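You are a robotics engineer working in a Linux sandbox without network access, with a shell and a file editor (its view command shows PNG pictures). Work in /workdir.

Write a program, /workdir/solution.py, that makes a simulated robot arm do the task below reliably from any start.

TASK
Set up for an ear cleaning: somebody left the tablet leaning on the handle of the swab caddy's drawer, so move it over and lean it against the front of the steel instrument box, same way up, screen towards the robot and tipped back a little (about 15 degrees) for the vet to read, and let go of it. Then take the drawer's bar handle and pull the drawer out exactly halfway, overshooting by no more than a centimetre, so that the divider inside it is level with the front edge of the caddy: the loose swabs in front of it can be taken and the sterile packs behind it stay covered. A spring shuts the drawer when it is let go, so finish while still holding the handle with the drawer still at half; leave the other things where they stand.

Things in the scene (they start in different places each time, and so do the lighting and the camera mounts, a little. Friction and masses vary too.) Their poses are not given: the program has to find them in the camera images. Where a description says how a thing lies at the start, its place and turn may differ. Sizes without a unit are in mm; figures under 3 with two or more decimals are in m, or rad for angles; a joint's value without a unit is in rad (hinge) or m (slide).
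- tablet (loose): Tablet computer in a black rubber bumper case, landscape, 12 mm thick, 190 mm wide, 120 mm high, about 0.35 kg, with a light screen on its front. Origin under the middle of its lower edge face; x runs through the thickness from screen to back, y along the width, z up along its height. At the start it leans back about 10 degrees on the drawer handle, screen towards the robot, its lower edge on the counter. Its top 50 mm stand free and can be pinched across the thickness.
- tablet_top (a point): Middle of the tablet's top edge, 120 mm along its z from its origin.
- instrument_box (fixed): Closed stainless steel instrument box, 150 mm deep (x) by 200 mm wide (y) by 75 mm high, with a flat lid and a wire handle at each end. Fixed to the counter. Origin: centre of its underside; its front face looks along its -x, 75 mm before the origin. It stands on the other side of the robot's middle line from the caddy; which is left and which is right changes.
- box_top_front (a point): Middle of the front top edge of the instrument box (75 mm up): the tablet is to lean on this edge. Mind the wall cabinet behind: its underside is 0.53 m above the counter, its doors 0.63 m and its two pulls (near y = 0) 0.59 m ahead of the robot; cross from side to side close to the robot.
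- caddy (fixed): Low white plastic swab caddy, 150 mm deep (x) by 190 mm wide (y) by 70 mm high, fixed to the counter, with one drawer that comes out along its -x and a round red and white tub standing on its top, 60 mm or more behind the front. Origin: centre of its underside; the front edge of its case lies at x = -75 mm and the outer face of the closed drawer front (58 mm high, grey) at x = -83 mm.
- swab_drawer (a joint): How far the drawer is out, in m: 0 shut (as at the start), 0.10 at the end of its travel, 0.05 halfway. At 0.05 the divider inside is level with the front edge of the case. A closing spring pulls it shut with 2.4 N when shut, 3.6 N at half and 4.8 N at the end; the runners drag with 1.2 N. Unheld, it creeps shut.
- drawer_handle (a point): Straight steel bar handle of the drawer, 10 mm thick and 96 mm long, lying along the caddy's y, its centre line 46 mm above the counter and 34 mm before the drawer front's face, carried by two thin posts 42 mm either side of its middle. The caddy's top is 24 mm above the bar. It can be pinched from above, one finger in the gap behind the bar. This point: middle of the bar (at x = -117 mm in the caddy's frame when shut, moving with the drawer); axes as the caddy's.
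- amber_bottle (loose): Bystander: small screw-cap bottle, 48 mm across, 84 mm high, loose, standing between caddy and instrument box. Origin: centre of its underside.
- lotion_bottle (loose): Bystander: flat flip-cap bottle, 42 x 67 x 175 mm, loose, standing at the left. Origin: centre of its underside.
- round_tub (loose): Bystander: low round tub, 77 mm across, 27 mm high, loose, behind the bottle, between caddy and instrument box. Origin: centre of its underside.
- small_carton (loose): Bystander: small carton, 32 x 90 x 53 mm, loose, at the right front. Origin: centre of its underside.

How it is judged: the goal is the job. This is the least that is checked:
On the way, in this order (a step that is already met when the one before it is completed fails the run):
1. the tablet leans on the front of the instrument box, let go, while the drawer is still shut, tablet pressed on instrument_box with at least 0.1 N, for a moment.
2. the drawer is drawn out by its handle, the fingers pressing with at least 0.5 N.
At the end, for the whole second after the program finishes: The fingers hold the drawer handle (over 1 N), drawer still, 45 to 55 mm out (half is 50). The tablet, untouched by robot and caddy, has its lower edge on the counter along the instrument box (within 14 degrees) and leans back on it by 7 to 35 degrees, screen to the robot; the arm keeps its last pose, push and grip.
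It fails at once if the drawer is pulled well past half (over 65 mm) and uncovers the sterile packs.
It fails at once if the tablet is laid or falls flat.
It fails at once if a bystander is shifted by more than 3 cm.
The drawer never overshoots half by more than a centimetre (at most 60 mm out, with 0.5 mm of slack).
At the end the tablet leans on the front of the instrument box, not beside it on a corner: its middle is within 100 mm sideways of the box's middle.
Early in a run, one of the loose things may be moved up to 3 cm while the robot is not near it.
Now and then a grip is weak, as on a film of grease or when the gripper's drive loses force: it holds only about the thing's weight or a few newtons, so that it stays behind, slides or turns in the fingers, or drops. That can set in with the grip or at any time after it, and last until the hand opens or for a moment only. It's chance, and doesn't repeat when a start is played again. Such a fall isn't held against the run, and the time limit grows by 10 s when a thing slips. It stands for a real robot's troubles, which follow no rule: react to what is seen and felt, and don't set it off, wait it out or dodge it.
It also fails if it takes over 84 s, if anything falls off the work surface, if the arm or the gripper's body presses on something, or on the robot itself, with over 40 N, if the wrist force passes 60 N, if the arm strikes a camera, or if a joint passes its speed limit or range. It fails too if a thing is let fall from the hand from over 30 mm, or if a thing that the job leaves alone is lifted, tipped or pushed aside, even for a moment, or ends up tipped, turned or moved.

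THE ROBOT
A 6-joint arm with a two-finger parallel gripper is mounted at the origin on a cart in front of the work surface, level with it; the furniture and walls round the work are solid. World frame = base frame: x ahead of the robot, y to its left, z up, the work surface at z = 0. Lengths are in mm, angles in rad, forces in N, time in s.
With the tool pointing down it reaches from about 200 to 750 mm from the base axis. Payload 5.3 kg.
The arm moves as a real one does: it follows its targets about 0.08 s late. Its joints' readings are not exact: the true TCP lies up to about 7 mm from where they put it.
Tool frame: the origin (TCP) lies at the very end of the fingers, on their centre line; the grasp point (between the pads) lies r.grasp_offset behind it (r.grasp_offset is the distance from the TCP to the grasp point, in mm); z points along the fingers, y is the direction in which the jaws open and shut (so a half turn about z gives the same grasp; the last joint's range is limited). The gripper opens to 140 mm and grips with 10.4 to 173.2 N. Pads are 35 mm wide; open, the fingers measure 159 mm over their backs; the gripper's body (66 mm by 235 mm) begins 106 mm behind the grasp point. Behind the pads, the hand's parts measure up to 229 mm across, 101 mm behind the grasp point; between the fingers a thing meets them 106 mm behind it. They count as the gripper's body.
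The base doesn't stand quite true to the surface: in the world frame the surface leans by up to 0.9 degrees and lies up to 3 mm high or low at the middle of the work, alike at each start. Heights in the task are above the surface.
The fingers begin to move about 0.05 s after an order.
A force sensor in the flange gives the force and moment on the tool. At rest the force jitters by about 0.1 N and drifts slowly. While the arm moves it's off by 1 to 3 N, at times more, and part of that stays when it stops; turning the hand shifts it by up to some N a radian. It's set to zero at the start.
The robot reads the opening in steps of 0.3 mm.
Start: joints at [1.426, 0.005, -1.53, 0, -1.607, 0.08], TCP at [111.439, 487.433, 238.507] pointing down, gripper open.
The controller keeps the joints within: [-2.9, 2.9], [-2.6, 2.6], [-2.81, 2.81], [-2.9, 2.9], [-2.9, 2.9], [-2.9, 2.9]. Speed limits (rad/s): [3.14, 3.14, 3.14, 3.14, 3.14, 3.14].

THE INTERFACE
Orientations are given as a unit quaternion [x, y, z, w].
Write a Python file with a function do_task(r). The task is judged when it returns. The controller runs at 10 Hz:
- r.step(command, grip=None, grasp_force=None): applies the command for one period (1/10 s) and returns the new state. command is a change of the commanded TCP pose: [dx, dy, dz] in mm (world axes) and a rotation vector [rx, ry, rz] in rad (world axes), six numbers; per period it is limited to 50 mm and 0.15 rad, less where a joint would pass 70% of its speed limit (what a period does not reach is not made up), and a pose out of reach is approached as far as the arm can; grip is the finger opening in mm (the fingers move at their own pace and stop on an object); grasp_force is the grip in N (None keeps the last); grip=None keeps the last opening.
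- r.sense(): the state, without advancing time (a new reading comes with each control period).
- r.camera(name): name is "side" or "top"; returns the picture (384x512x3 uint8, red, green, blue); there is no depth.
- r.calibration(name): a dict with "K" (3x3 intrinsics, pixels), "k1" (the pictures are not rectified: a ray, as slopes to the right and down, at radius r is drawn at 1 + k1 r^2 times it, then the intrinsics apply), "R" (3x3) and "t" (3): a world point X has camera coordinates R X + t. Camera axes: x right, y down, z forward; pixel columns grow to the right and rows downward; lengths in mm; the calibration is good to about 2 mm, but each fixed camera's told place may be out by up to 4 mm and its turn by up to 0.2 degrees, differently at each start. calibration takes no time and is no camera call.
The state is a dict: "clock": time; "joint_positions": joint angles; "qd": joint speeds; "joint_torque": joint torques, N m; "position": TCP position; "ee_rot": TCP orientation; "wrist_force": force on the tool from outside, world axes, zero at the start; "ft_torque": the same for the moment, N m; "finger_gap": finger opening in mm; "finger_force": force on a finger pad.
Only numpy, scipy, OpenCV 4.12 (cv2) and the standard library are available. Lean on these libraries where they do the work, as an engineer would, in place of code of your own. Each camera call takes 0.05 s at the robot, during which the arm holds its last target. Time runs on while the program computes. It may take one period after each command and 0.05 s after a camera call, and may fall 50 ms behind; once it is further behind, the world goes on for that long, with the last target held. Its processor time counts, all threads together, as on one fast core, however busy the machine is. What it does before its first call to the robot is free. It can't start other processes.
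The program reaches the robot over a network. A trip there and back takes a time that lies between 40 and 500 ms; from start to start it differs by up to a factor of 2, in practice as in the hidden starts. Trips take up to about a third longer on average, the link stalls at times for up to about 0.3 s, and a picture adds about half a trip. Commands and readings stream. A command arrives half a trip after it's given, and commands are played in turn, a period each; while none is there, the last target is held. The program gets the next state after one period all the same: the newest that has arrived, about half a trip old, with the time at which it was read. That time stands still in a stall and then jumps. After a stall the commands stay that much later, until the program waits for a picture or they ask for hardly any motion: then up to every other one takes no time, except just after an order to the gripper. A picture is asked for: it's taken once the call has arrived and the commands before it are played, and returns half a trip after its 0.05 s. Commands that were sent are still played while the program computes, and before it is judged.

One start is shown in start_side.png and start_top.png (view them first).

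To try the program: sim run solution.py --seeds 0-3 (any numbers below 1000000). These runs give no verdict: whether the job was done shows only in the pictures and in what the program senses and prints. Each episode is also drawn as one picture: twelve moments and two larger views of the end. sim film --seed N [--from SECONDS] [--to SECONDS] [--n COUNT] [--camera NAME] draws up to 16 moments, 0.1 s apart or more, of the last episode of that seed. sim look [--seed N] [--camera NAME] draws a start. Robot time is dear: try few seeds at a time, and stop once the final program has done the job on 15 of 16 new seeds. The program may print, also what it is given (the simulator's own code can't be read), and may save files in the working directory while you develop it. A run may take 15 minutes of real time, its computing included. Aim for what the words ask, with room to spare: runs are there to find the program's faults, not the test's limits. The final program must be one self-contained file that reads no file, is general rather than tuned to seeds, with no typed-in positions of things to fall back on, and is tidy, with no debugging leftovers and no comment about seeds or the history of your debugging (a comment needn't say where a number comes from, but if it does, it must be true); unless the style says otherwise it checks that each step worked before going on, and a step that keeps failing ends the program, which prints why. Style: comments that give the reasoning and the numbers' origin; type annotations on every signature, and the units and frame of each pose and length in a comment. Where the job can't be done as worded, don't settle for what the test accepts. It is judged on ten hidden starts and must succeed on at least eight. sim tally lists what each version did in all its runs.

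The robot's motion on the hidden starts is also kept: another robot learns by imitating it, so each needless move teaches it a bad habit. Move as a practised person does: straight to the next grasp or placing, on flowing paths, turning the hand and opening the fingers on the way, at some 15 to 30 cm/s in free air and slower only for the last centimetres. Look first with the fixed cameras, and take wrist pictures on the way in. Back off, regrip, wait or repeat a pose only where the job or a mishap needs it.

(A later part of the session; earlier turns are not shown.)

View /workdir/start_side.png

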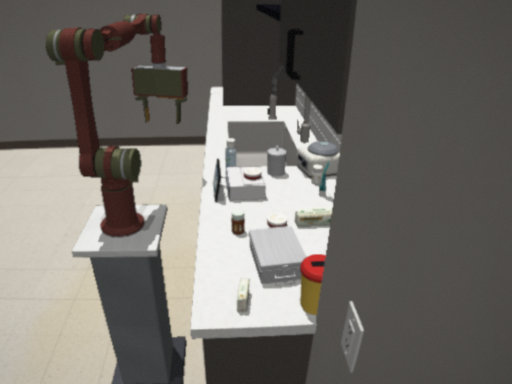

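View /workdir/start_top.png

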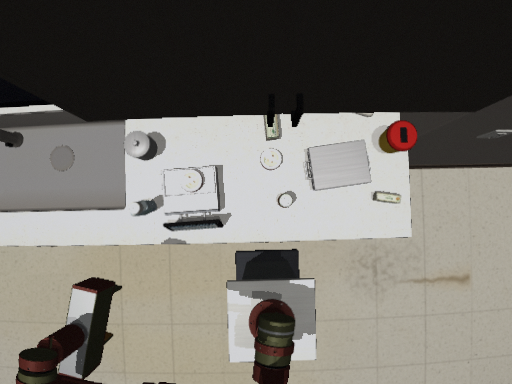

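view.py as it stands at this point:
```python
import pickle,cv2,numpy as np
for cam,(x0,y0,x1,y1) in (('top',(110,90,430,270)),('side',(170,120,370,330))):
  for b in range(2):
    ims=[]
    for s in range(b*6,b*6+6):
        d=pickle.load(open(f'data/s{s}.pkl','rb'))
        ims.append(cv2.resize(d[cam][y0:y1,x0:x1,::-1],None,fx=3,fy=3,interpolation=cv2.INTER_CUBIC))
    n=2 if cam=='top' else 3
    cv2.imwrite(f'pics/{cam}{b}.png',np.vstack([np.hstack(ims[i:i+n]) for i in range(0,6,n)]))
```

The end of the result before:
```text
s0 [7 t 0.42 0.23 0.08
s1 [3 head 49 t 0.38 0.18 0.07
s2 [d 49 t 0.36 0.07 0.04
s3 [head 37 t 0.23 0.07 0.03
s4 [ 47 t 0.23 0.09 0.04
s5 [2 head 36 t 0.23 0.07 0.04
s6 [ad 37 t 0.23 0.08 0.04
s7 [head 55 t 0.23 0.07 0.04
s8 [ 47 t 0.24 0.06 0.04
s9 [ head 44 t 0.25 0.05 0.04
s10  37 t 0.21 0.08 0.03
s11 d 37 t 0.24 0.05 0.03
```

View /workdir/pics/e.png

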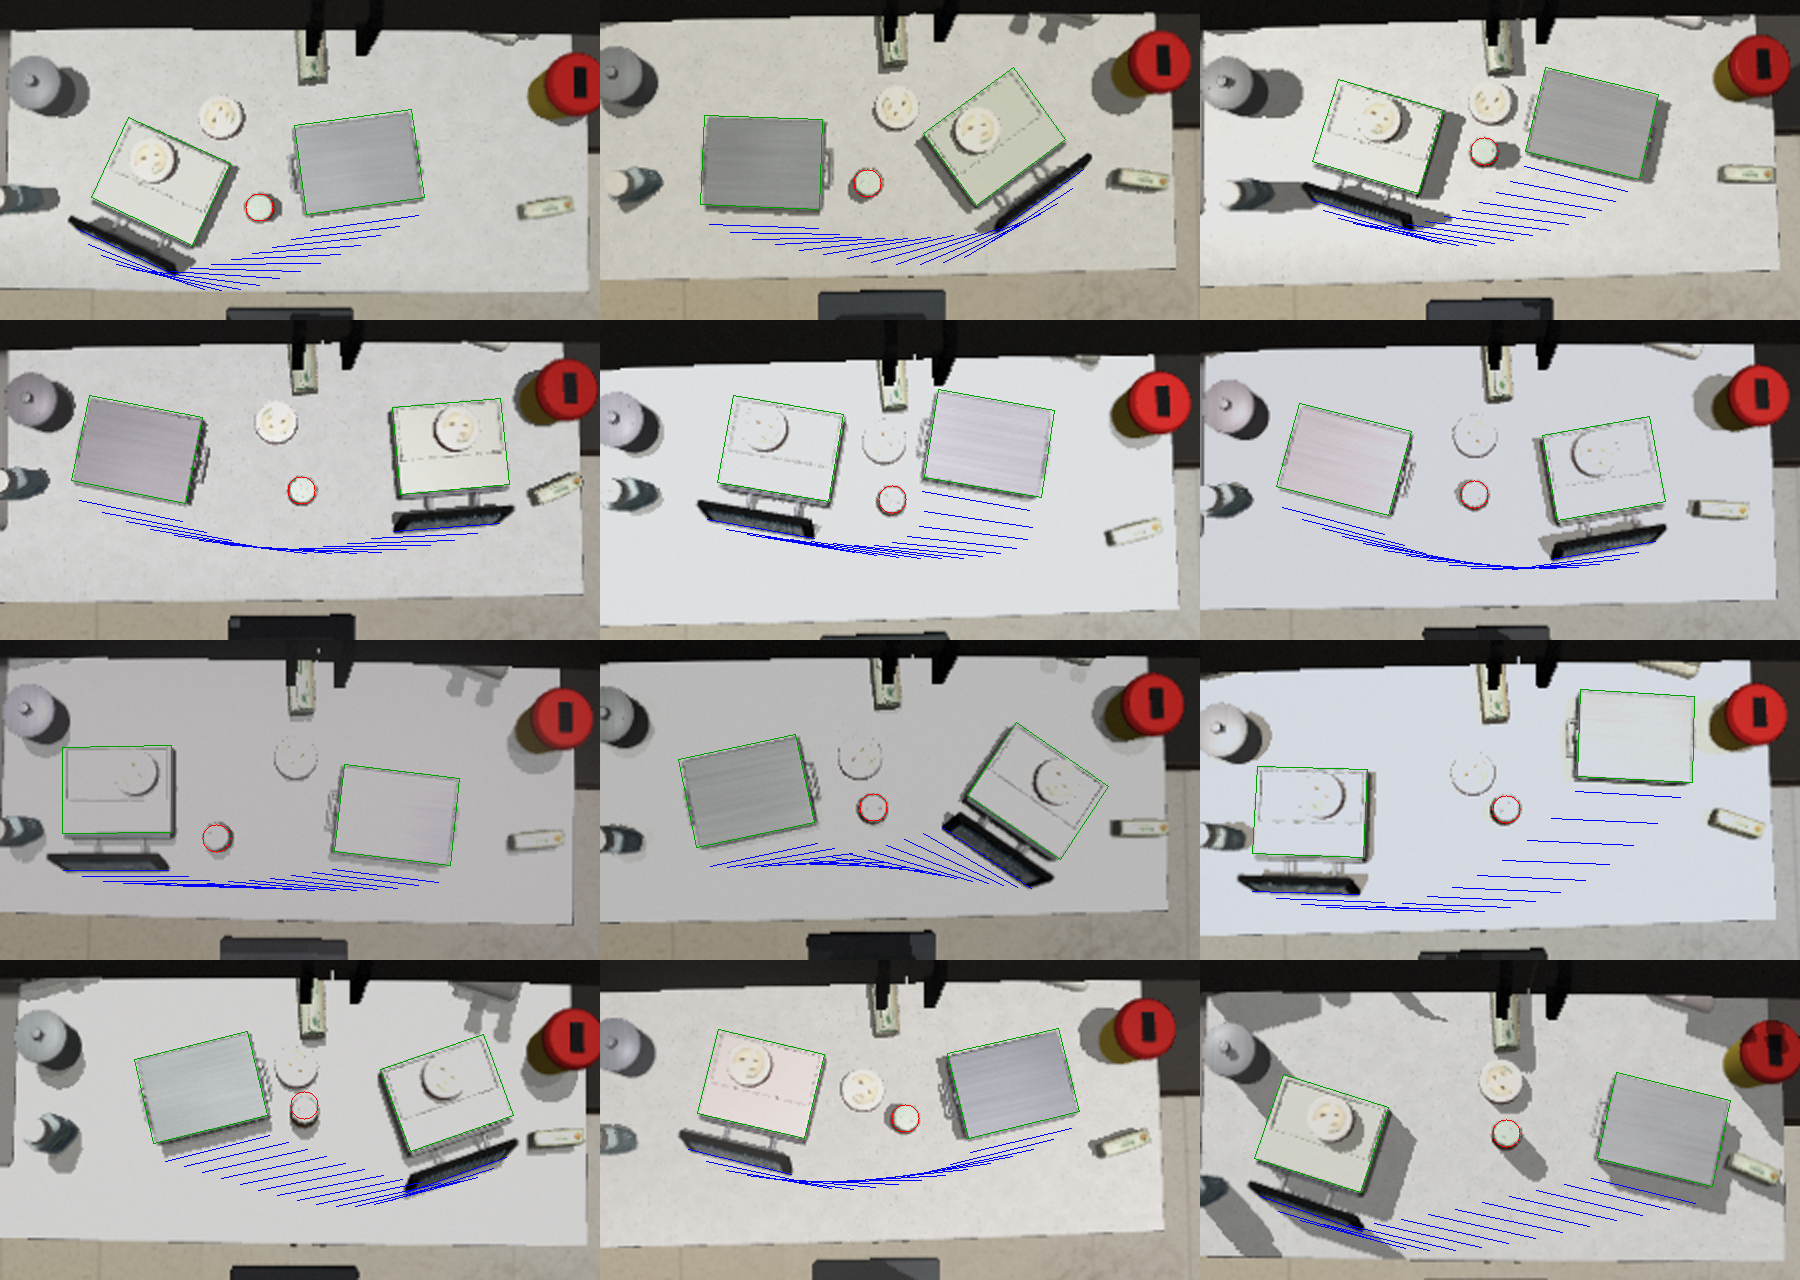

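```bash
cd /workdir; mkdir -p logs; cat > tail.py <<'E'

_task=do_task
class Proxy:
    def __init__(s,r): s.r=r; s.log=[]; s.pics=[]; s.p=r.sense()['position'].copy(); s.grasp_offset=r.grasp_offset; s.g=None; s.fake=None; s.n=0
    def sense(s): return s.r.sense()
    def calibration(s,n): return s.r.calibration(n)
    def camera(s,n):
        im=s.r.camera(n); s.pics.append(im); return im
    def step(s,c,g=None,f=None):
        import sys
        fr=sys._getframe(1); names=[]
        while fr.f_code.co_name!='do_task': names.append(fr.f_code.co_name); fr=fr.f_back
        tag=[n for n in names if n not in('step','move','wait','settle')][0]
        if FAKE: g=FAKE(s,tag,g)
        st=s.r.step(c,g,f); s.p=s.p+c[:3]; s.log.append((tag,s.p,g,st)); return st
FAKE=None
def do_task(r):
    import pickle
    p=Proxy(r)
    try: _task(p)
    finally:
        for i in range(8): p.log.append(('end',p.p,None,r.step(np.zeros(6))))
        cal={c:r.calibration(c) for c in('top','side')}; k=int(abs(cal['top']['t'][0])*1000); print('key',k)
        pickle.dump((p.log,p.pics,cal,{c:r.camera(c) for c in cal}),open(f'/workdir/logs/k{k}.pkl','wb'))
E
cat > dev.sh <<'E'
cat solution.py tail.py $2 > dev.py; sim run dev.py --seeds $1 > o.txt; grep -v -e '^    key' -e 'printed:' o.txt | sed 's/(forces smoothed.*limit)//'
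python3 - <<'P'
import re,os,pickle
for s,k in re.findall(r'seed (\d+): .*?key (\d+)',open('o.txt').read(),re.S):
    os.rename(f'logs/k{k}.pkl',f'logs/r{s}.pkl'); log,pics,cal,end=pickle.load(open(f'logs/r{s}.pkl','rb'))
    if not os.path.exists(f'data/s{s}.pkl'): pickle.dump(dict(top=pics[0],top_cal=cal['top']),open(f'data/s{s}.pkl','wb'))
P
E
cat > show.py <<'E'
import pickle,numpy as np,sys
np.set_printoptions(precision=1,suppress=True,linewidth=200)
log=pickle.load(open(f'logs/r{sys.argv[1]}.pkl','rb'))[0]
for i,(tag,q,g,s) in enumerate(log):
    if len(sys.argv)<3 or any(t in tag for t in sys.argv[2:]): print(i,tag[:9],'%.2f'%s['clock'],q,s['position']-q,s['wrist_force'],(s['ft_torque']*100).round().astype(int),'%.1f %.1f'%(s['finger_gap'],s['finger_force']))
E
bash dev.sh 8; bash dev.sh 1; python3 show.py 8
```

```text
seed 8: ran (24.66 s, 0.34 s of it while the program computed)
  peaks : {'wrist_N': 28.17, 'joint_speed': 0.26}
    tablet: leans 11.7 deg, turned 0.4 deg, 2.9 mm off the box's edge, -2 mm off its middle
    felt-seen -2.0922530251263107 0.2408168436763952
    bar felt-seen -1.1509043673515944
    drawer: held 50.3 mm out, pulling back with 4.5 N
seed 8 drawn, picture: /workdir/pics/film_14_8.png
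1 run
seed 1: ran (27.52 s, 0.13 s of it while the program computed)
  peaks : {'wrist_N': 29.04, 'joint_speed': 0.35}
    the tablet slipped in the fingers
    the tablet slipped in the fingers
    tablet: leans 18.4 deg, turned -0.0 deg, 3.9 mm off the box's edge, 3 mm off its middle
    felt-seen 5.712091202693099 8.775946370544297
    bar felt-seen -5.900881771065891
    drawer: held 48.7 mm out, pulling back with 4.6 N
seed 1 drawn, picture: /workdir/pics/film_15_1.png
1 run
0 reach_tab 0.59 [116.7 483.9 238.4] [-5.3  3.2 -0.4] [ 0.   0.  -0.1] [0 0 0] 140.4 0.0
1 reach_tab 0.69 [125.2 478.7 238.8] [-13.9   8.4  -0.7] [0.2 0.1 0. ] [1 0 1] 140.4 0.0
2 reach_tab 0.79 [138.  471.  238.7] [-25.9  16.   -0.6] [-1.2  0.8 -0.4] [ 3 14  0] 135.5 0.0
3 reach_tab 0.89 [155.  460.6 237.6] [-37.1  23.8   0.8] [-0.4  1.4 -0.5] [ 6  8 -1] 110.2 0.0
4 reach_tab 0.99 [175.9 447.9 235.1] [-47.6  30.6   3.7] [-0.4  0.5  0. ] [ 3  9 -1] 80.9 0.0
5 reach_tab 1.09 [198.9 433.9 231.1] [-55.4  35.9   7.6] [-1.   1.7  0.2] [ 6  4 -1] 66.0 0.0
6 reach_tab 1.19 [222.4 419.6 225.9] [-60.8  38.6  11.5] [0.5 1.8 0.1] [ 5  6 -1] 64.3 0.0
7 reach_tab 1.29 [245.7 405.5 219.7] [-63.3  38.8  15. ] [0.8 1.  0.7] [4 2 0] 64.0 0.0
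8 reach_tab 1.38 [268.8 391.4 212.5] [-65.5  39.2  18.5] [ 0.8 -0.2  0. ] [ 2 -4 -1] 64.0 0.0
9 reach_tab 1.49 [291.6 377.5 204.3] [-63.   37.6  21.6] [ 0.7 -0.9 -1. ] [ 1 -9  1] 64.0 0.0
10 reach_tab 1.58 [314.2 363.8 195. ] [-64.2  38.4  27.5] [1.  1.1 0.4] [ -2 -10   1] 64.0 0.0
11 reach_tab 1.68 [335.7 350.7 184.6] [-62.7  37.5  31.6] [-0.   0.9  1.8] [ -1 -14  -1] 64.0 0.0
12 reach_tab 1.79 [354.4 339.4 173.9] [-57.7  32.7  32. ] [1.6 0.8 0.4] [  0 -18   1] 64.0 0.0
13 reach_tab 1.88 [368.8 330.6 163.5] [-53.1  27.5  31.7] [ 0.2  0.9 -0.5] [ -6 -21   0] 64.0 0.0
14 reach_tab 1.98 [378.4 324.7 153.9] [-42.3  20.2  30.5] [ 1.8 -0.6  0.5] [ -5 -31   2] 64.0 0.0
15 reach_tab 2.08 [383.3 321.7 146.2] [-29.3  12.2  27.6] [ 1.9  0.  -0.9] [ -7 -38   3] 64.0 0.0
16 reach_tab 2.19 [384.9 320.8 141.7] [-16.4   4.1  20.9] [ 1.8 -0.6  0. ] [ -6 -41   2] 64.0 0.0
17 reach_tab 2.20 [385.1 320.6 140.5] [-15.7   3.7  21.3] [ 2.3 -0.5  0.3] [ -6 -39   2] 64.0 0.0
18 reach_tab 2.98 [384.3 320.7 134.5] [1.3 0.4 6.9] [ 1.1 -0.5  0.5] [ -3 -33   2] 64.0 0.0
19 reach_tab 3.08 [383.1 320.7 126.1] [ 2.5  0.3 15.2] [ 1.2 -0.8  0.5] [ -2 -32   3] 64.0 0.0
20 reach_tab 3.17 [381.6 320.8 116.4] [ 4.7  0.8 24.7] [1.8 0.1 2.4] [  0 -34   2] 64.0 0.0
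21 reach_tab 3.27 [380.2 320.9 106.6] [ 6.4  1.  28.5] [1.9 0.  0.9] [ -1 -33   3] 64.0 0.0
22 reach_tab 3.38 [378.9 321.   98. ] [ 6.2 -0.1 27.7] [ 1.  -0.   0.3] [ -3 -32   1] 64.0 0.0
23 reach_tab 3.47 [378.2 321.   92.7] [ 5.4 -1.1 23.8] [0.6 0.1 0.7] [ -7 -33   2] 64.0 0.0
24 reach_tab 3.57 [377.9 321.   91.1] [ 3.8 -1.  15.6] [ 1.3 -0.2 -0. ] [ -4 -32   4] 64.0 0.0
25 reach_tab 3.67 [377.9 321.   91. ] [ 1.8 -0.7  6.7] [ 2.1  0.3 -0.3] [ -3 -31   2] 64.0 0.0
26 carry_to_ 3.77 [377.9 321.   91. ] [ 0.7 -0.4  2.1] [ 1.3 -0.3 -0.6] [ -4 -31   3] 64.0 0.0
27 carry_to_ 3.88 [377.9 321.   91. ] [0.3 0.  0.5] [ 1.8 -0.3 -0.1] [ -2 -33   2] 64.0 0.0
28 carry_to_ 3.97 [377.9 321.   91. ] [0.2 0.2 0.4] [1.6 0.1 0.3] [ -3 -32   2] 61.8 0.0
29 carry_to_ 4.06 [377.9 321.   91. ] [0.2 0.3 0.4] [ 1.5 -0.   0.2] [ -3 -33   2] 41.0 0.0
30 carry_to_ 4.17 [377.9 321.   91. ] [0.1 0.4 0.4] [-2.8 -0.1  1.6] [-2 39  1] 11.7 35.7
31 carry_to_ 4.27 [377.3 321.1  94.4] [ 0.7  0.3 -2.9] [ 1.1 -0.1 -0.5] [ -2 -19   2] 11.7 35.0
32 carry_to_ 4.38 [376.7 321.1  97.7] [ 1.4  0.3 -6.3] [ 1.1 -0.1 -0.2] [ -2 -18   2] 11.7 35.0
33 carry_to_ 4.47 [376.  321.1 101.2] [ 2.   0.2 -9.7] [ 1.   0.1 -0.1] [ -2 -19   2] 11.7 35.0
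34 carry_to_ 4.58 [375.3 320.8 104.4] [  2.6   0.7 -12.9] [ 3.2 -0.6  0.2] [-38 -69   4] 11.7 35.0
35 carry_to_ 4.67 [373.7 318.4 106.5] [  1.7   1.8 -14.5] [ 1.3  0.2 -3.9] [ -8 -43   3] 11.7 35.0
36 carry_to_ 4.76 [370.2 311.6 107.2] [  3.8   8.  -11.8] [ 1.4  0.4 -4.4] [ -2 -47   1] 11.7 35.0
37 carry_to_ 4.88 [364.9 300.2 107.3] [ 9.  19.9 -5.9] [ 1.7 -0.2 -4.5] [ -8 -43   4] 11.7 35.0
38 carry_to_ 4.97 [358.7 285.6 107.5] [15.3 34.7 -0.2] [ 2.9  1.6 -1.6] [ 24 -75  -2] 11.7 35.0
39 carry_to_ 5.08 [352.7 269.8 107.6] [14.9 44.3  2.2] [ 1.6  1.6 -3.2] [ 17 -49  -1] 11.7 35.0
40 carry_to_ 5.17 [347.4 253.6 107.7] [13.2 49.   2.4] [ 1.3  0.4 -3.3] [ 10 -45   0] 11.7 35.0
41 carry_to_ 5.27 [342.7 237.3 107.8] [11.9 52.6  2.6] [ 0.9  1.2 -3.8] [  5 -36   1] 11.7 35.0
42 carry_to_ 5.38 [338.7 220.8 107.9] [ 9.4 52.2  2.8] [ 0.1 -0.3 -4.4] [ -1 -28   2] 11.7 35.0
43 carry_to_ 5.47 [335.4 204.1 107.9] [ 7.5 52.8  2.9] [ 1.4  0.  -4. ] [ -1 -24   1] 11.7 35.0
44 carry_to_ 5.58 [332.7 187.3 107.9] [ 5.6 53.3  3. ] [ 0.6 -0.1 -3.5] [ -2 -21   1] 11.7 35.0
45 carry_to_ 5.67 [330.7 170.5 108. ] [ 4.1 55.   3. ] [-0.1 -0.7 -4.5] [  0 -17   2] 11.7 35.0
46 carry_to_ 5.77 [329.4 153.5 108. ] [ 2.3 55.4  3. ] [ 0.9  0.3 -4. ] [ -2 -12   1] 11.7 35.0
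47 carry_to_ 5.87 [328.6 136.5 108. ] [ 0.7 55.7  3. ] [ 0.3  0.1 -3.2] [ -2 -11   1] 11.7 35.0
48 carry_to_ 5.97 [328.5 119.6 108. ] [-0.5 54.9  3. ] [ 1.6 -0.7 -4. ] [-2 -6  2] 11.7 35.0
49 carry_to_ 6.08 [329.1 102.6 108. ] [-1.4 55.5  3. ] [ 0.2 -0.3 -3.8] [-2 -6  1] 11.7 35.0
50 carry_to_ 6.17 [330.3  85.6 108. ] [-2.1 56.   3. ] [ 1.2  0.8 -3.3] [-2 -2  0] 11.7 35.0
51 carry_to_ 6.28 [332.2  68.7 108. ] [-2.8 56.4  3. ] [ 0.4  0.3 -3.7] [-2 -1  1] 11.7 35.0
52 carry_to_ 6.38 [334.7  51.9 108. ] [-4.1 56.3  3.1] [ 1.   0.8 -4.2] [-2  1  1] 11.7 35.0
53 carry_to_ 6.47 [337.8  35.2 108. ] [-5.9 55.9  3.1] [ 1.1 -0.4 -2.8] [-4  4  2] 11.7 35.0
54 carry_to_ 6.58 [341.5  18.6 108. ] [-7.4 55.6  3.1] [ 1.3  0.7 -4.3] [-1  0  1] 11.7 35.0
55 carry_to_ 6.67 [345.9   2.2 108. ] [-9.3 55.   3.1] [ 0.7  0.9 -3.1] [-3  3  0] 11.7 35.0
56 carry_to_ 6.78 [350.9 -14.  108. ] [-11.9  54.2   3.1] [ 1.4  0.1 -2.9] [-1 -3  1] 11.7 35.0
57 carry_to_ 6.88 [356.5 -30.1 108. ] [-15.9  53.3   3. ] [ 2.3 -0.6 -2. ] [  1 -23   1] 11.7 35.0
58 carry_to_ 6.97 [362.7 -45.9 108. ] [-21.4  53.7   1.7] [-1.6 -0.1 -3. ] [-8 40  0] 11.7 35.0
59 carry_to_ 7.07 [369.5 -61.5 108. ] [-23.3  53.3   1.5] [ 1.4  0.3 -4.5] [-1  3  2] 11.7 35.0
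60 carry_to_ 7.17 [376.8 -76.8 108. ] [-24.8  52.8   1.7] [ 0.8  0.4 -2.7] [-3  6  0] 11.7 35.0
61 carry_to_ 7.28 [384.7 -91.9 108. ] [-25.8  50.9   1.8] [ 1.1 -0.1 -4.6] [-1  5  1] 11.7 35.0
62 carry_to_ 7.38 [ 393.  -106.6  108. ] [-27.1  50.3   2. ] [ 0.3 -0.4 -4.6] [-1  6  2] 11.7 35.0
63 carry_to_ 7.47 [ 401.9 -121.2  108. ] [-28.4  49.5   2.1] [ 0.2  1.  -2.1] [-1  7  1] 11.7 35.0
64 carry_to_ 7.58 [ 411.2 -135.4  108. ] [-29.7  48.7   2.2] [ 0.8  1.2 -3.2] [-1  8  0] 11.7 35.0
65 carry_to_ 7.67 [ 420.9 -149.3  108. ] [-31.6  49.    2.4] [ 0.2  0.3 -3.4] [-1  9  1] 11.7 35.0
66 carry_to_ 7.78 [ 431.1 -162.9  108. ] [-32.   46.7   2.6] [ 1.   1.1 -3.4] [1 8 2] 11.7 35.0
67 carry_to_ 7.88 [ 441.6 -176.3  107.9] [-33.2  45.6   2.8] [ 1.   0.2 -3.6] [1 8 3] 11.7 35.0
68 carry_to_ 7.97 [ 452.5 -189.4  107.9] [-34.3  44.4   3. ] [ 0.4  0.3 -2.7] [ 1 11  0] 11.7 35.0
69 carry_to_ 8.07 [ 463.5 -202.   107.9] [-35.1  43.    3.3] [ 0.6  0.2 -3.8] [ 2 11  1] 11.7 35.0
70 carry_to_ 8.18 [ 473.6 -213.2  107.9] [-34.8  40.3   3.5] [-0.3 -0.5 -3.1] [ 3 13  2] 11.7 35.0
71 carry_to_ 8.28 [ 481.5 -221.6  107.9] [-32.   35.2   3.7] [ 0.8  0.5 -3.4] [-3 14  1] 11.7 35.0
72 carry_to_ 8.38 [ 487.3 -227.6  107.9] [-26.7  29.1   3.8] [ 0.7 -0.2 -4.1] [ 1 10  0] 11.7 35.0
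73 carry_to_ 8.47 [ 492.3 -232.6  107.8] [-21.4  23.2   3.9] [ 1.   0.5 -3.9] [-4 13 -1] 11.7 35.0
74 carry_to_ 8.57 [ 497.3 -237.5  107.8] [-17.7  19.5   3.3] [ 0.8 -1.1 -4.1] [-5  5  0] 11.7 35.0
75 carry_to_ 8.67 [ 502.3 -242.4  107.8] [-16.   17.3   2.4] [ 1.2  0.3 -4.2] [-1 15  0] 11.7 35.0
76 carry_to_ 8.78 [ 507.3 -247.2  107.8] [-15.3  15.7   1.4] [ 0.   0.7 -3.7] [ 2 19  0] 11.7 35.0
77 carry_to_ 8.87 [ 511.5 -251.2  107.8] [-14.8  14.7   0.9] [ 1.1  1.1 -4.1] [ 4 20 -1] 11.7 35.0
78 carry_to_ 8.97 [ 514.2 -253.4  107.8] [-11.8  11.1   0.6] [ 1.6 -0.  -3.9] [ 4 21  2] 11.7 35.0
79 carry_to_ 9.07 [ 515.6 -254.   107.8] [-8.3  6.8  0.5] [ 0.9 -0.8 -3. ] [ 0 19  0] 11.7 35.0
80 carry_to_ 9.18 [ 516.8 -254.   107.8] [-5.3  2.9  0.4] [ 1.  -0.9 -3.7] [-3 16  1] 11.7 35.0
81 carry_to_ 9.28 [ 518.  -254.1  107.8] [-3.8  0.9  0.3] [ 0.4  0.5 -3.7] [-2 19 -1] 11.7 35.0
82 carry_to_ 9.37 [ 519.2 -254.2  107.8] [-3.6  0.4  0.4] [ 0.6  0.3 -3.4] [ 2 23  1] 11.7 35.0
83 carry_to_ 9.47 [ 520.4 -254.3  107.8] [-3.5 -0.   0.4] [-0.3  1.  -4.1] [ 4 25 -1] 11.7 35.0
84 carry_to_ 9.55 [ 521.6 -254.4  107.8] [-3.8 -0.3  0.5] [-0.3  1.2 -4.1] [ 5 23  0] 11.7 35.0
85 carry_to_ 9.68 [ 522.8 -254.5  107.8] [-3.6 -0.8  0.5] [ 0.1  0.3 -3.6] [ 4 24  0] 11.7 35.0
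86 carry_to_ 9.78 [ 524.  -254.6  107.8] [-3.6 -1.2  0.5] [ 0.6  0.2 -3.3] [ 4 25  0] 11.7 35.0
87 carry_to_ 9.86 [ 525.2 -254.7  107.8] [-3.8 -1.4  0.5] [ 0.5  0.2 -3.4] [ 4 25  0] 11.7 35.0
88 carry_to_ 9.96 [ 526.4 -254.8  107.8] [-3.4 -1.   0.5] [ 0.8  0.5 -3.4] [ 4 27  0] 11.7 35.0
89 carry_to_ 10.07 [ 527.6 -254.9  107.8] [-2.9 -0.5  0.5] [-0.3  0.1 -3.2] [-1 38  4] 11.7 35.0
90 carry_to_ 10.18 [ 528.8 -255.   107.8] [-2.8 -0.2  0.3] [-4.9 -0.6 -1.3] [ -9 192  22] 11.7 35.2
91 set_down 10.28 [ 525.  -254.7  107.4] [ 1.7 -0.3  0.5] [-7.  -1.1 -0.5] [-35 267  20] 11.7 35.3
92 set_down 10.38 [ 521.1 -254.4  107.1] [ 6.  -0.5  0.6] [-9.6 -1.3  0.1] [-33 340  20] 11.7 35.4
93 set_down 10.47 [ 517.1 -254.1  106.7] [10.3 -0.8  0.8] [-9.6 -1.1 -0.6] [-24 361  22] 12.0 35.5
94 set_down 10.57 [ 513.1 -253.8  106.4] [13.5 -0.7  0.7] [-3.1 -2.3 -2.4] [-57 174  23] 11.7 35.2
95 set_down 10.68 [ 509.4 -253.5  106.1] [13.8  0.5  0.2] [ 1.4  0.2 -2.8] [ 2 15  0] 11.7 35.0
96 set_down 10.78 [ 506.8 -253.3  105.8] [11.9  1.7 -0.1] [ 1.9  0.4 -4.2] [ 8 19  1] 11.7 35.0
97 set_down 10.87 [ 506.  -253.2  105.8] [8.8 1.6 0.1] [ 1.3 -0.4 -4.5] [ 6 24  3] 11.7 35.0
98 set_down 10.97 [ 506.  -253.2  104.6] [4.2 1.3 1.5] [ 0.1  0.2 -3.2] [ 4 30  1] 11.7 35.0
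99 set_down 11.07 [ 506.  -253.2  103.4] [1.5 0.9 2.9] [ 0.3 -0.1 -3.9] [ 3 33  1] 11.7 35.0
100 set_down 11.18 [ 506.  -253.2  102.2] [0.4 0.4 4.1] [ 0.6  0.5 -3.7] [ 5 27  1] 11.7 35.0
101 set_down 11.26 [ 506.  -253.2  101. ] [0.2 0.2 4.6] [ 1.1  0.6 -3.9] [ 4 25  0] 11.7 35.0
102 set_down 11.38 [ 506.  -253.2   99.8] [ 0.2 -0.   4.8] [ 1.2  0.  -3.9] [ 5 24  1] 11.7 35.0
103 set_down 11.47 [ 506.  -253.2   98.6] [ 0.3 -0.1  5.2] [ 0.8  0.5 -3.8] [ 6 24  1] 11.7 35.0
104 set_down 11.57 [ 506.  -253.2   97.4] [ 0.4 -0.1  5.5] [ 0.9 -0.1 -4. ] [ 6 25  2] 11.7 35.0
105 set_down 11.67 [ 506.  -253.2   96.2] [ 0.5 -0.2  6. ] [ 1.4  0.  -4. ] [ 5 25  2] 11.7 35.0
106 set_down 11.78 [ 506.  -253.2   95. ] [ 0.6 -0.2  6.3] [ 0.9 -0.2 -3.2] [ 5 26  2] 11.7 35.0
107 set_down 11.87 [ 506.  -253.2   93.8] [ 0.7 -0.3  6.8] [ 0.5 -0.7 -3.5] [-2 28  1] 11.7 35.0
108 set_down 11.97 [ 506.  -253.2   92.6] [0.8 0.2 6.3] [ 1.1 -0.2 -3.1] [ 6 25  2] 11.7 35.0
109 set_down 12.07 [ 506.  -253.2   91.4] [0.6 0.3 5.6] [ 0.7 -0.6 -3.6] [ 5 26  2] 11.7 35.0
110 set_down 12.18 [ 506.  -253.2   90.2] [0.4 0.4 4.8] [ 0.3 -0.  -3.3] [ 4 25  0] 11.7 35.0
111 set_down 12.28 [ 506.  -253.2   89. ] [0.3 0.4 4.3] [ 1.  -0.1 -3. ] [ 3 25  1] 11.7 35.0
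112 set_down 12.38 [ 506.  -253.2   87.8] [0.6 0.2 4.7] [-0.7 -2.3  6. ] [-27  79   1] 11.7 35.0
113 set_down 12.47 [ 506.  -253.2   92.5] [ 0.8  0.1 -0.1] [-2.8 -0.6 15.5] [ 24 124   1] 11.7 35.1
114 set_down 12.57 [ 506.  -253.2   92.5] [ 1.2 -0.  -0.1] [-4.3  3.3 25.5] [121 155   7] 11.7 35.2
115 set_down 12.68 [ 506.  -253.2   92.5] [ 1.5 -0.1 -0.2] [-4.1  4.9 27.8] [157 144  13] 11.7 35.2
116 lean_on_b 12.76 [ 510.5 -253.6   92.8] [-3.   0.2 -0.6] [ 3.4 -0.3  5.6] [  0 -24   2] 12.3 0.1
117 lean_on_b 12.88 [ 515.4 -253.9   93.1] [-8.   0.7 -1.1] [ 1.  -0.3  1.8] [-3 13  0] 26.0 0.0
118 lean_on_b 12.97 [ 520.3 -254.3   93.4] [-13.    1.1  -2. ] [-0.5  0.5  0.3] [10 38  2] 27.6 0.0
119 lean_on_b 13.07 [ 525.3 -254.7   93.7] [-16.2   0.7  -3.3] [ 0.5  0.1 -1.1] [ 5 23  1] 27.9 0.0
120 lean_on_b 13.18 [ 530.3 -255.1   94.1] [-16.2  -0.1  -2.5] [ 0.8 -0.  -0.9] [ 1 19  2] 27.9 0.0
121 lean_on_b 13.28 [ 534.2 -255.4   94.3] [-14.5   0.1  -1.6] [ 0.8 -0.  -0.7] [ 2 18  1] 27.9 0.0
122 lean_on_b 13.38 [ 535.9 -255.5   94.5] [-10.7   0.4  -0.9] [ 0.  -0.4 -0.1] [-1 20  2] 27.9 0.0
123 lean_on_b 13.47 [ 536.2 -255.6   94.5] [-6.1  0.6 -0.3] [ 0.6  0.  -0.2] [ 2 14  1] 27.9 0.0
124 move_tabl 13.57 [ 537.1 -255.6  100.5] [-2.6  0.8 -5.9] [1.1 0.1 0.3] [ 1 12  1] 27.9 0.0
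125 move_tabl 13.68 [ 538.5 -255.7  108.8] [ -2.1   1.1 -14.1] [ 0.7  0.7 -0.4] [ 3 14  1] 27.9 0.0
126 move_tabl 13.78 [ 540.  -255.9  118.5] [ -3.5   1.5 -23.1] [ 0.2  0.9 -1.6] [ 3 22  1] 30.2 0.0
127 move_tabl 13.88 [ 541.6 -256.   128.4] [ -4.3   1.7 -27.9] [ 0.7 -0.1 -1.5] [ 2 18  1] 43.5 0.0
128 move_tabl 13.97 [ 542.1 -253.7  136.4] [ -3.6  -0.7 -28.9] [ 0.9 -0.2 -0.8] [ 2 18  1] 45.5 0.0
129 move_tabl 14.07 [ 540.2 -244.9  140.1] [ -0.1  -9.9 -23. ] [-0.6  0.3 -0.9] [ 2 17  2] 45.8 0.0
130 move_tabl 14.17 [ 535.8 -229.2  141.3] [  5.4 -26.  -15.7] [ 0.9 -0.8 -0.6] [-7 12  1] 46.1 0.0
131 move_tabl 14.28 [ 529.9 -208.3  142.1] [ 11.7 -44.   -8.2] [ 0.9 -2.  -0.8] [-18  13   0] 46.1 0.0
132 move_tabl 14.38 [ 522.9 -183.6  142.9] [ 19.7 -60.8  -1.1] [ 3.1 -1.8  1.4] [-22  -3  -1] 46.1 0.0
133 move_tabl 14.47 [ 515.4 -157.   143.7] [ 22.7 -71.2   0.4] [ 1.8 -0.3 -0.5] [-10  16   0] 46.1 0.0
134 move_tabl 14.56 [ 507.8 -130.1  144.2] [ 24.5 -80.4   0.4] [ 0.7 -0.1 -0.3] [-11  18   0] 46.1 0.0
135 move_tabl 14.67 [ 500.2 -103.1  144.6] [ 24.3 -80.6   1.1] [ 0.4 -1.  -0.1] [-6 18  2] 46.1 0.0
136 move_tabl 14.75 [492.6 -76.2 144.8] [ 25.8 -85.4   1.7] [ 0.9  0.2 -1.2] [-1 20  0] 46.1 0.0
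137 move_tabl 14.86 [485.  -49.2 144.7] [ 26.  -83.2   2.5] [-0.  -0.7 -1.3] [ 2 20  0] 32.5 0.0
138 move_tabl 14.97 [477.4 -22.3 144.5] [ 26.6 -83.5   3.4] [-0.9  6.2  0. ] [70 38  5] 29.9 0.0
139 move_tabl 15.07 [469.7   4.6 144.1] [ 28.2 -90.    3.7] [ 1.5 -1.7 -0.2] [-14  13   2] 29.6 0.0
140 move_tabl 15.18 [462.1  31.6 143.4] [ 28.1 -90.    4.3] [ 1.3  0.  -1.7] [ 2 15  2] 29.6 0.0
141 move_tabl 15.26 [454.5  58.5 142.4] [ 29.4 -94.2   5.2] [ 1.6  0.6 -0.1] [ 2 13  1] 29.6 0.0
142 move_tabl 15.36 [446.9  85.4 141.2] [ 29.4 -94.1   6.2] [ 1.2  1.4 -0.9] [ 3 11  1] 29.6 0.0
143 move_tabl 15.47 [439.3 112.3 139.5] [ 28.7 -91.6   7.2] [0.4 0.  0.6] [ 2 11  1] 29.6 0.0
144 move_tabl 15.57 [431.7 139.2 137.5] [ 28.6 -91.5   8.4] [1.2 0.6 0. ] [ 1 10  1] 29.6 0.0
145 move_tabl 15.68 [424.2 166.  135. ] [ 27.9 -89.    9.8] [1.9 0.9 0.1] [ 1 11  1] 29.6 0.0
146 move_tabl 15.77 [416.6 192.8 131.7] [ 28.5 -91.   11.7] [ 3.  -1.6 -1.8] [0 9 3] 29.6 0.0
147 move_tabl 15.88 [409.1 219.4 127.6] [ 27.8 -88.3  15.6] [ 2.  -0.6  0.2] [ 2 10  1] 29.6 0.0
148 move_tabl 15.97 [401.8 245.3 122.3] [ 25.8 -88.3  18.3] [ 1.3 -1.  -0.9] [3 7 2] 29.6 0.0
149 move_tabl 16.07 [395.2 268.6 115.8] [ 22.3 -86.7  20.3] [ 0.8 -1.1 -0.2] [ 1 11  2] 29.6 0.0
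150 move_tabl 16.17 [390.  287.2 108.1] [ 19.2 -82.5  24.5] [ 2.3 -0.2 -1. ] [2 3 3] 29.6 0.0
151 move_tabl 16.27 [386.4 299.8  99.8] [ 15.4 -70.2  28.3] [1.5 0.5 0.2] [3 3 2] 29.6 0.0
152 move_tabl 16.38 [384.5 306.3  91.9] [ 10.7 -51.2  29.9] [1.4 1.4 0.6] [14  8  0] 29.6 0.0
153 move_tabl 16.48 [383.9 308.5  86.8] [  6.4 -33.8  28. ] [0.6 2.3 0.1] [14  5  2] 29.6 0.0
154 move_tabl 16.57 [383.8 308.9  85.1] [  2.6 -18.3  21.3] [0.1 0.5 0.1] [18  7  1] 29.6 0.0
155 move_tabl 16.68 [383.8 308.9  85. ] [ 0.8 -7.2 12.7] [ 0.3  0.3 -0.5] [14  7  2] 29.6 0.0
156 reach_bar 17.27 [383.8 308.9  80.8] [0.5 0.4 5.2] [1.1 0.2 0.1] [-2  3  2] 29.6 0.0
157 reach_bar 17.37 [383.8 308.9  76.4] [0.3 0.3 9.3] [ 1.3  0.2 -0.2] [-1  0  2] 29.6 0.0
158 reach_bar 17.46 [383.8 308.9  71.9] [ 0.4  0.4 13. ] [0.8 0.  1.3] [0 1 1] 29.6 0.0
159 reach_bar 17.56 [383.8 308.9  67.4] [ 0.3  0.3 13.4] [0.7 0.  0.5] [0 0 0] 29.6 0.0
160 reach_bar 17.60 [383.8 308.9  62.9] [ 0.2  0.2 16. ] [ 0.3 -0.2 -0.1] [0 1 1] 29.6 0.0
161 reach_bar 17.77 [383.8 308.9  58.4] [ 0.1  0.1 12.8] [ 0.9  0.6 -0.2] [0 0 0] 29.6 0.0
162 reach_bar 17.87 [383.8 308.9  53.9] [-0.  -0.  13.8] [ 0.7 -0.1 -1. ] [-2  4  3] 29.6 0.0
163 reach_bar 17.95 [383.8 308.9  49.4] [ 0.2  0.2 16.9] [ 1.3 -0.4  1. ] [2 0 2] 29.6 0.0
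164 reach_bar 18.07 [383.8 308.9  44.9] [ 0.3  0.2 16.4] [ 1.5  0.6 -0.1] [0 0 1] 29.6 0.0
165 reach_bar 18.16 [383.8 308.9  40.4] [ 0.2  0.2 16.6] [ 1.7 -0.2  0.1] [-1  1  2] 29.6 0.0
166 reach_bar 18.27 [383.8 308.9  36.3] [ 0.2  0.2 15.8] [ 1.7 -0.3 -0.3] [1 1 2] 29.6 0.0
167 reach_bar 18.36 [383.8 308.9  33.7] [ 0.2  0.2 14.3] [1.1 0.3 0. ] [0 2 1] 29.6 0.0
168 reach_bar 18.47 [383.8 308.9  33. ] [ 0.2  0.2 10.2] [ 0.9 -0.6  0.2] [-1  0  1] 29.6 0.0
169 pinch_bar 18.57 [383.8 308.9  33. ] [0.2 0.2 5.8] [ 1.5 -0.1  0.2] [-1  1  1] 29.6 0.0
170 pinch_bar 18.67 [383.8 308.9  33. ] [0.1 0.1 2.4] [ 1.4 -0.1 -0.5] [-1  2  1] 29.6 0.0
171 pinch_bar 18.75 [383.8 308.9  33. ] [0.1 0.1 0.9] [ 0.9  0.  -0.3] [-1  1  2] 29.6 0.0
172 pinch_bar 18.87 [383.8 308.9  33. ] [0.2 0.2 0.4] [0.6 0.3 0. ] [0 1 0] 27.3 0.0
173 pinch_bar 18.95 [383.8 308.9  33. ] [0.2 0.2 0.4] [0.6 0.2 0. ] [0 2 0] 24.7 0.0
174 pinch_bar 19.07 [383.8 308.9  33. ] [0.2 0.2 0.4] [ 0.9 -0.3  0.1] [-5 -3  2] 21.4 0.0
175 pinch_bar 19.16 [383.8 308.9  33. ] [-0.2  0.5  0.4] [ 0.5 -0.2 -0.1] [0 2 1] 18.5 0.0
176 pinch_bar 19.27 [383.8 308.9  33. ] [-0.2  0.5  0.4] [ 0.7 -0.   0.1] [-1  1  1] 15.3 0.0
177 pinch_bar 19.37 [383.8 308.9  33. ] [-0.2  0.5  0.4] [0.3 0.1 0.4] [ 1 21  4] 12.3 0.6
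178 pinch_bar 19.47 [383.8 308.9  33. ] [-1.2  0.8  0. ] [-8.5 -7.5 11.4] [-191  235   23] 9.8 10.1
179 pull_to_h 19.57 [382.7 309.   33. ] [-0.1  0.8  0. ] [-8.2 -7.3 11.4] [-190  236   23] 9.8 10.4
180 pull_to_h 19.67 [379.8 309.2  33. ] [2.7 0.6 0. ] [-8.  -7.3 11.8] [-190  236   24] 9.8 10.4
181 pull_to_h 19.77 [378.8 309.2  33. ] [3.8 0.5 0. ] [-8.1 -7.2 11.8] [-190  236   24] 9.8 10.4
182 pull_to_h 19.87 [378.7 309.2  33. ] [ 3.8  0.6 -0. ] [-1.8 -8.2 15.3] [-219   64   20] 9.8 10.4
183 pull_to_h 19.97 [374.7 309.5  33. ] [ 6.6  0.5 -0.7] [ 4.8 -2.7 15.5] [ -68 -105   20] 9.8 10.4
184 pull_to_h 20.07 [369.2 309.8  33. ] [10.1  0.4 -1.2] [ 3.9 -2.  16. ] [-59 -93  20] 9.8 10.4
185 pull_to_h 20.15 [362.7 310.2  33. ] [15.9  0.  -1.4] [ 4.1 -2.3 15.8] [-58 -89  20] 9.8 10.4
186 pull_to_h 20.27 [355.7 310.6  33. ] [21.1 -0.3 -1.4] [ 5.8 -4.8 18.2] [-119 -104   33] 9.8 25.0
187 pull_to_h 20.37 [349. 311.  33.] [23.2 -0.4 -1.4] [ 5.6 -4.8 17.5] [-105 -106   34] 9.8 25.0
188 pull_to_h 20.47 [343.6 311.4  33. ] [22.7 -0.4 -1.5] [ 5.  -3.8 15.8] [-104 -111   34] 9.8 25.0
189 pull_to_h 20.57 [339.8 311.6  33. ] [19.7 -0.3 -1.5] [ 5.6 -4.  16. ] [-104 -116   34] 9.8 25.0
190 pull_to_h 20.67 [336.8 311.8  33. ] [15.8 -0.1 -1.6] [ 5.4 -3.6 14.9] [-102 -120   31] 9.8 25.0
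191 pull_to_h 20.77 [334.3 311.9  33. ] [12.1  0.1 -1.6] [ 5.5 -4.  14.3] [ -99 -121   33] 9.8 25.0
192 pull_to_h 20.87 [333. 312.  33.] [ 8.6  0.2 -1.7] [ 5.8 -3.2 14.3] [ -92 -118   32] 9.8 25.0
193 pull_to_h 20.95 [332.7 312.   33. ] [ 5.9  0.4 -1.7] [ 5.9 -3.5 13.9] [ -92 -120   33] 9.8 25.0
194 pull_to_h 21.06 [332.7 312.   33. ] [ 2.8  0.5 -1.7] [ 5.2 -3.6 13.8] [ -92 -121   32] 9.8 25.0
195 pull_to_h 21.16 [332.7 312.   33. ] [ 0.8  0.7 -1.7] [ 5.7 -4.3 13.5] [ -94 -120   31] 9.8 25.0
196 pull_to_h 21.27 [332.7 312.   33. ] [-0.2  0.7 -1.7] [ 5.6 -4.6 13.2] [ -95 -118   32] 9.8 25.0
197 pull_to_h 21.36 [332.7 312.   33. ] [-0.3  0.7 -1.7] [ 5.7 -4.2 13.1] [ -93 -118   33] 9.8 25.0
198 pull_to_h 21.46 [332.7 312.   33. ] [-0.3  0.7 -1.7] [ 5.7 -4.2 13.3] [ -94 -119   33] 9.8 25.0
199 pull_to_h 21.57 [332.7 312.   33. ] [-0.3  0.7 -1.7] [ 5.7 -4.3 13.4] [ -94 -118   32] 9.8 25.0
200 pull_to_h 21.66 [332.7 312.   33. ] [-0.3  0.7 -1.7] [ 5.5 -4.1 13.3] [ -93 -117   33] 9.8 25.0
201 end 21.77 [332.7 312.   33. ] [-0.3  0.7 -1.7] [ 5.8 -4.1 13.3] [ -93 -118   33] 9.8 25.0
202 end 21.86 [332.7 312.   33. ] [-0.3  0.7 -1.7] [ 5.7 -4.3 13.3] [ -94 -118   33] 9.8 25.0
203 end 21.96 [332.7 312.   33. ] [-0.3  0.7 -1.7] [ 5.8 -4.1 13.3] [ -94 -117   33] 9.8 25.0
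204 end 22.06 [332.7 312.   33. ] [-0.3  0.7 -1.7] [ 5.7 -4.1 13.5] [ -93 -118   33] 9.8 25.0
205 end 22.16 [332.7 312.   33. ] [-0.3  0.7 -1.7] [ 5.9 -4.3 13.3] [ -94 -118   32] 9.8 25.0
206 end 22.27 [332.7 312.   33. ] [-0.3  0.7 -1.7] [ 5.6 -4.3 13.3] [ -94 -118   32] 9.8 25.0
207 end 22.35 [332.7 312.   33. ] [-0.3  0.7 -1.7] [ 5.8 -4.3 13.3] [ -93 -118   32] 9.8 25.0
208 end 22.46 [332.7 312.   33. ] [-0.3  0.7 -1.7] [ 5.9 -4.3 13.3] [ -94 -119   33] 9.8 25.0
```

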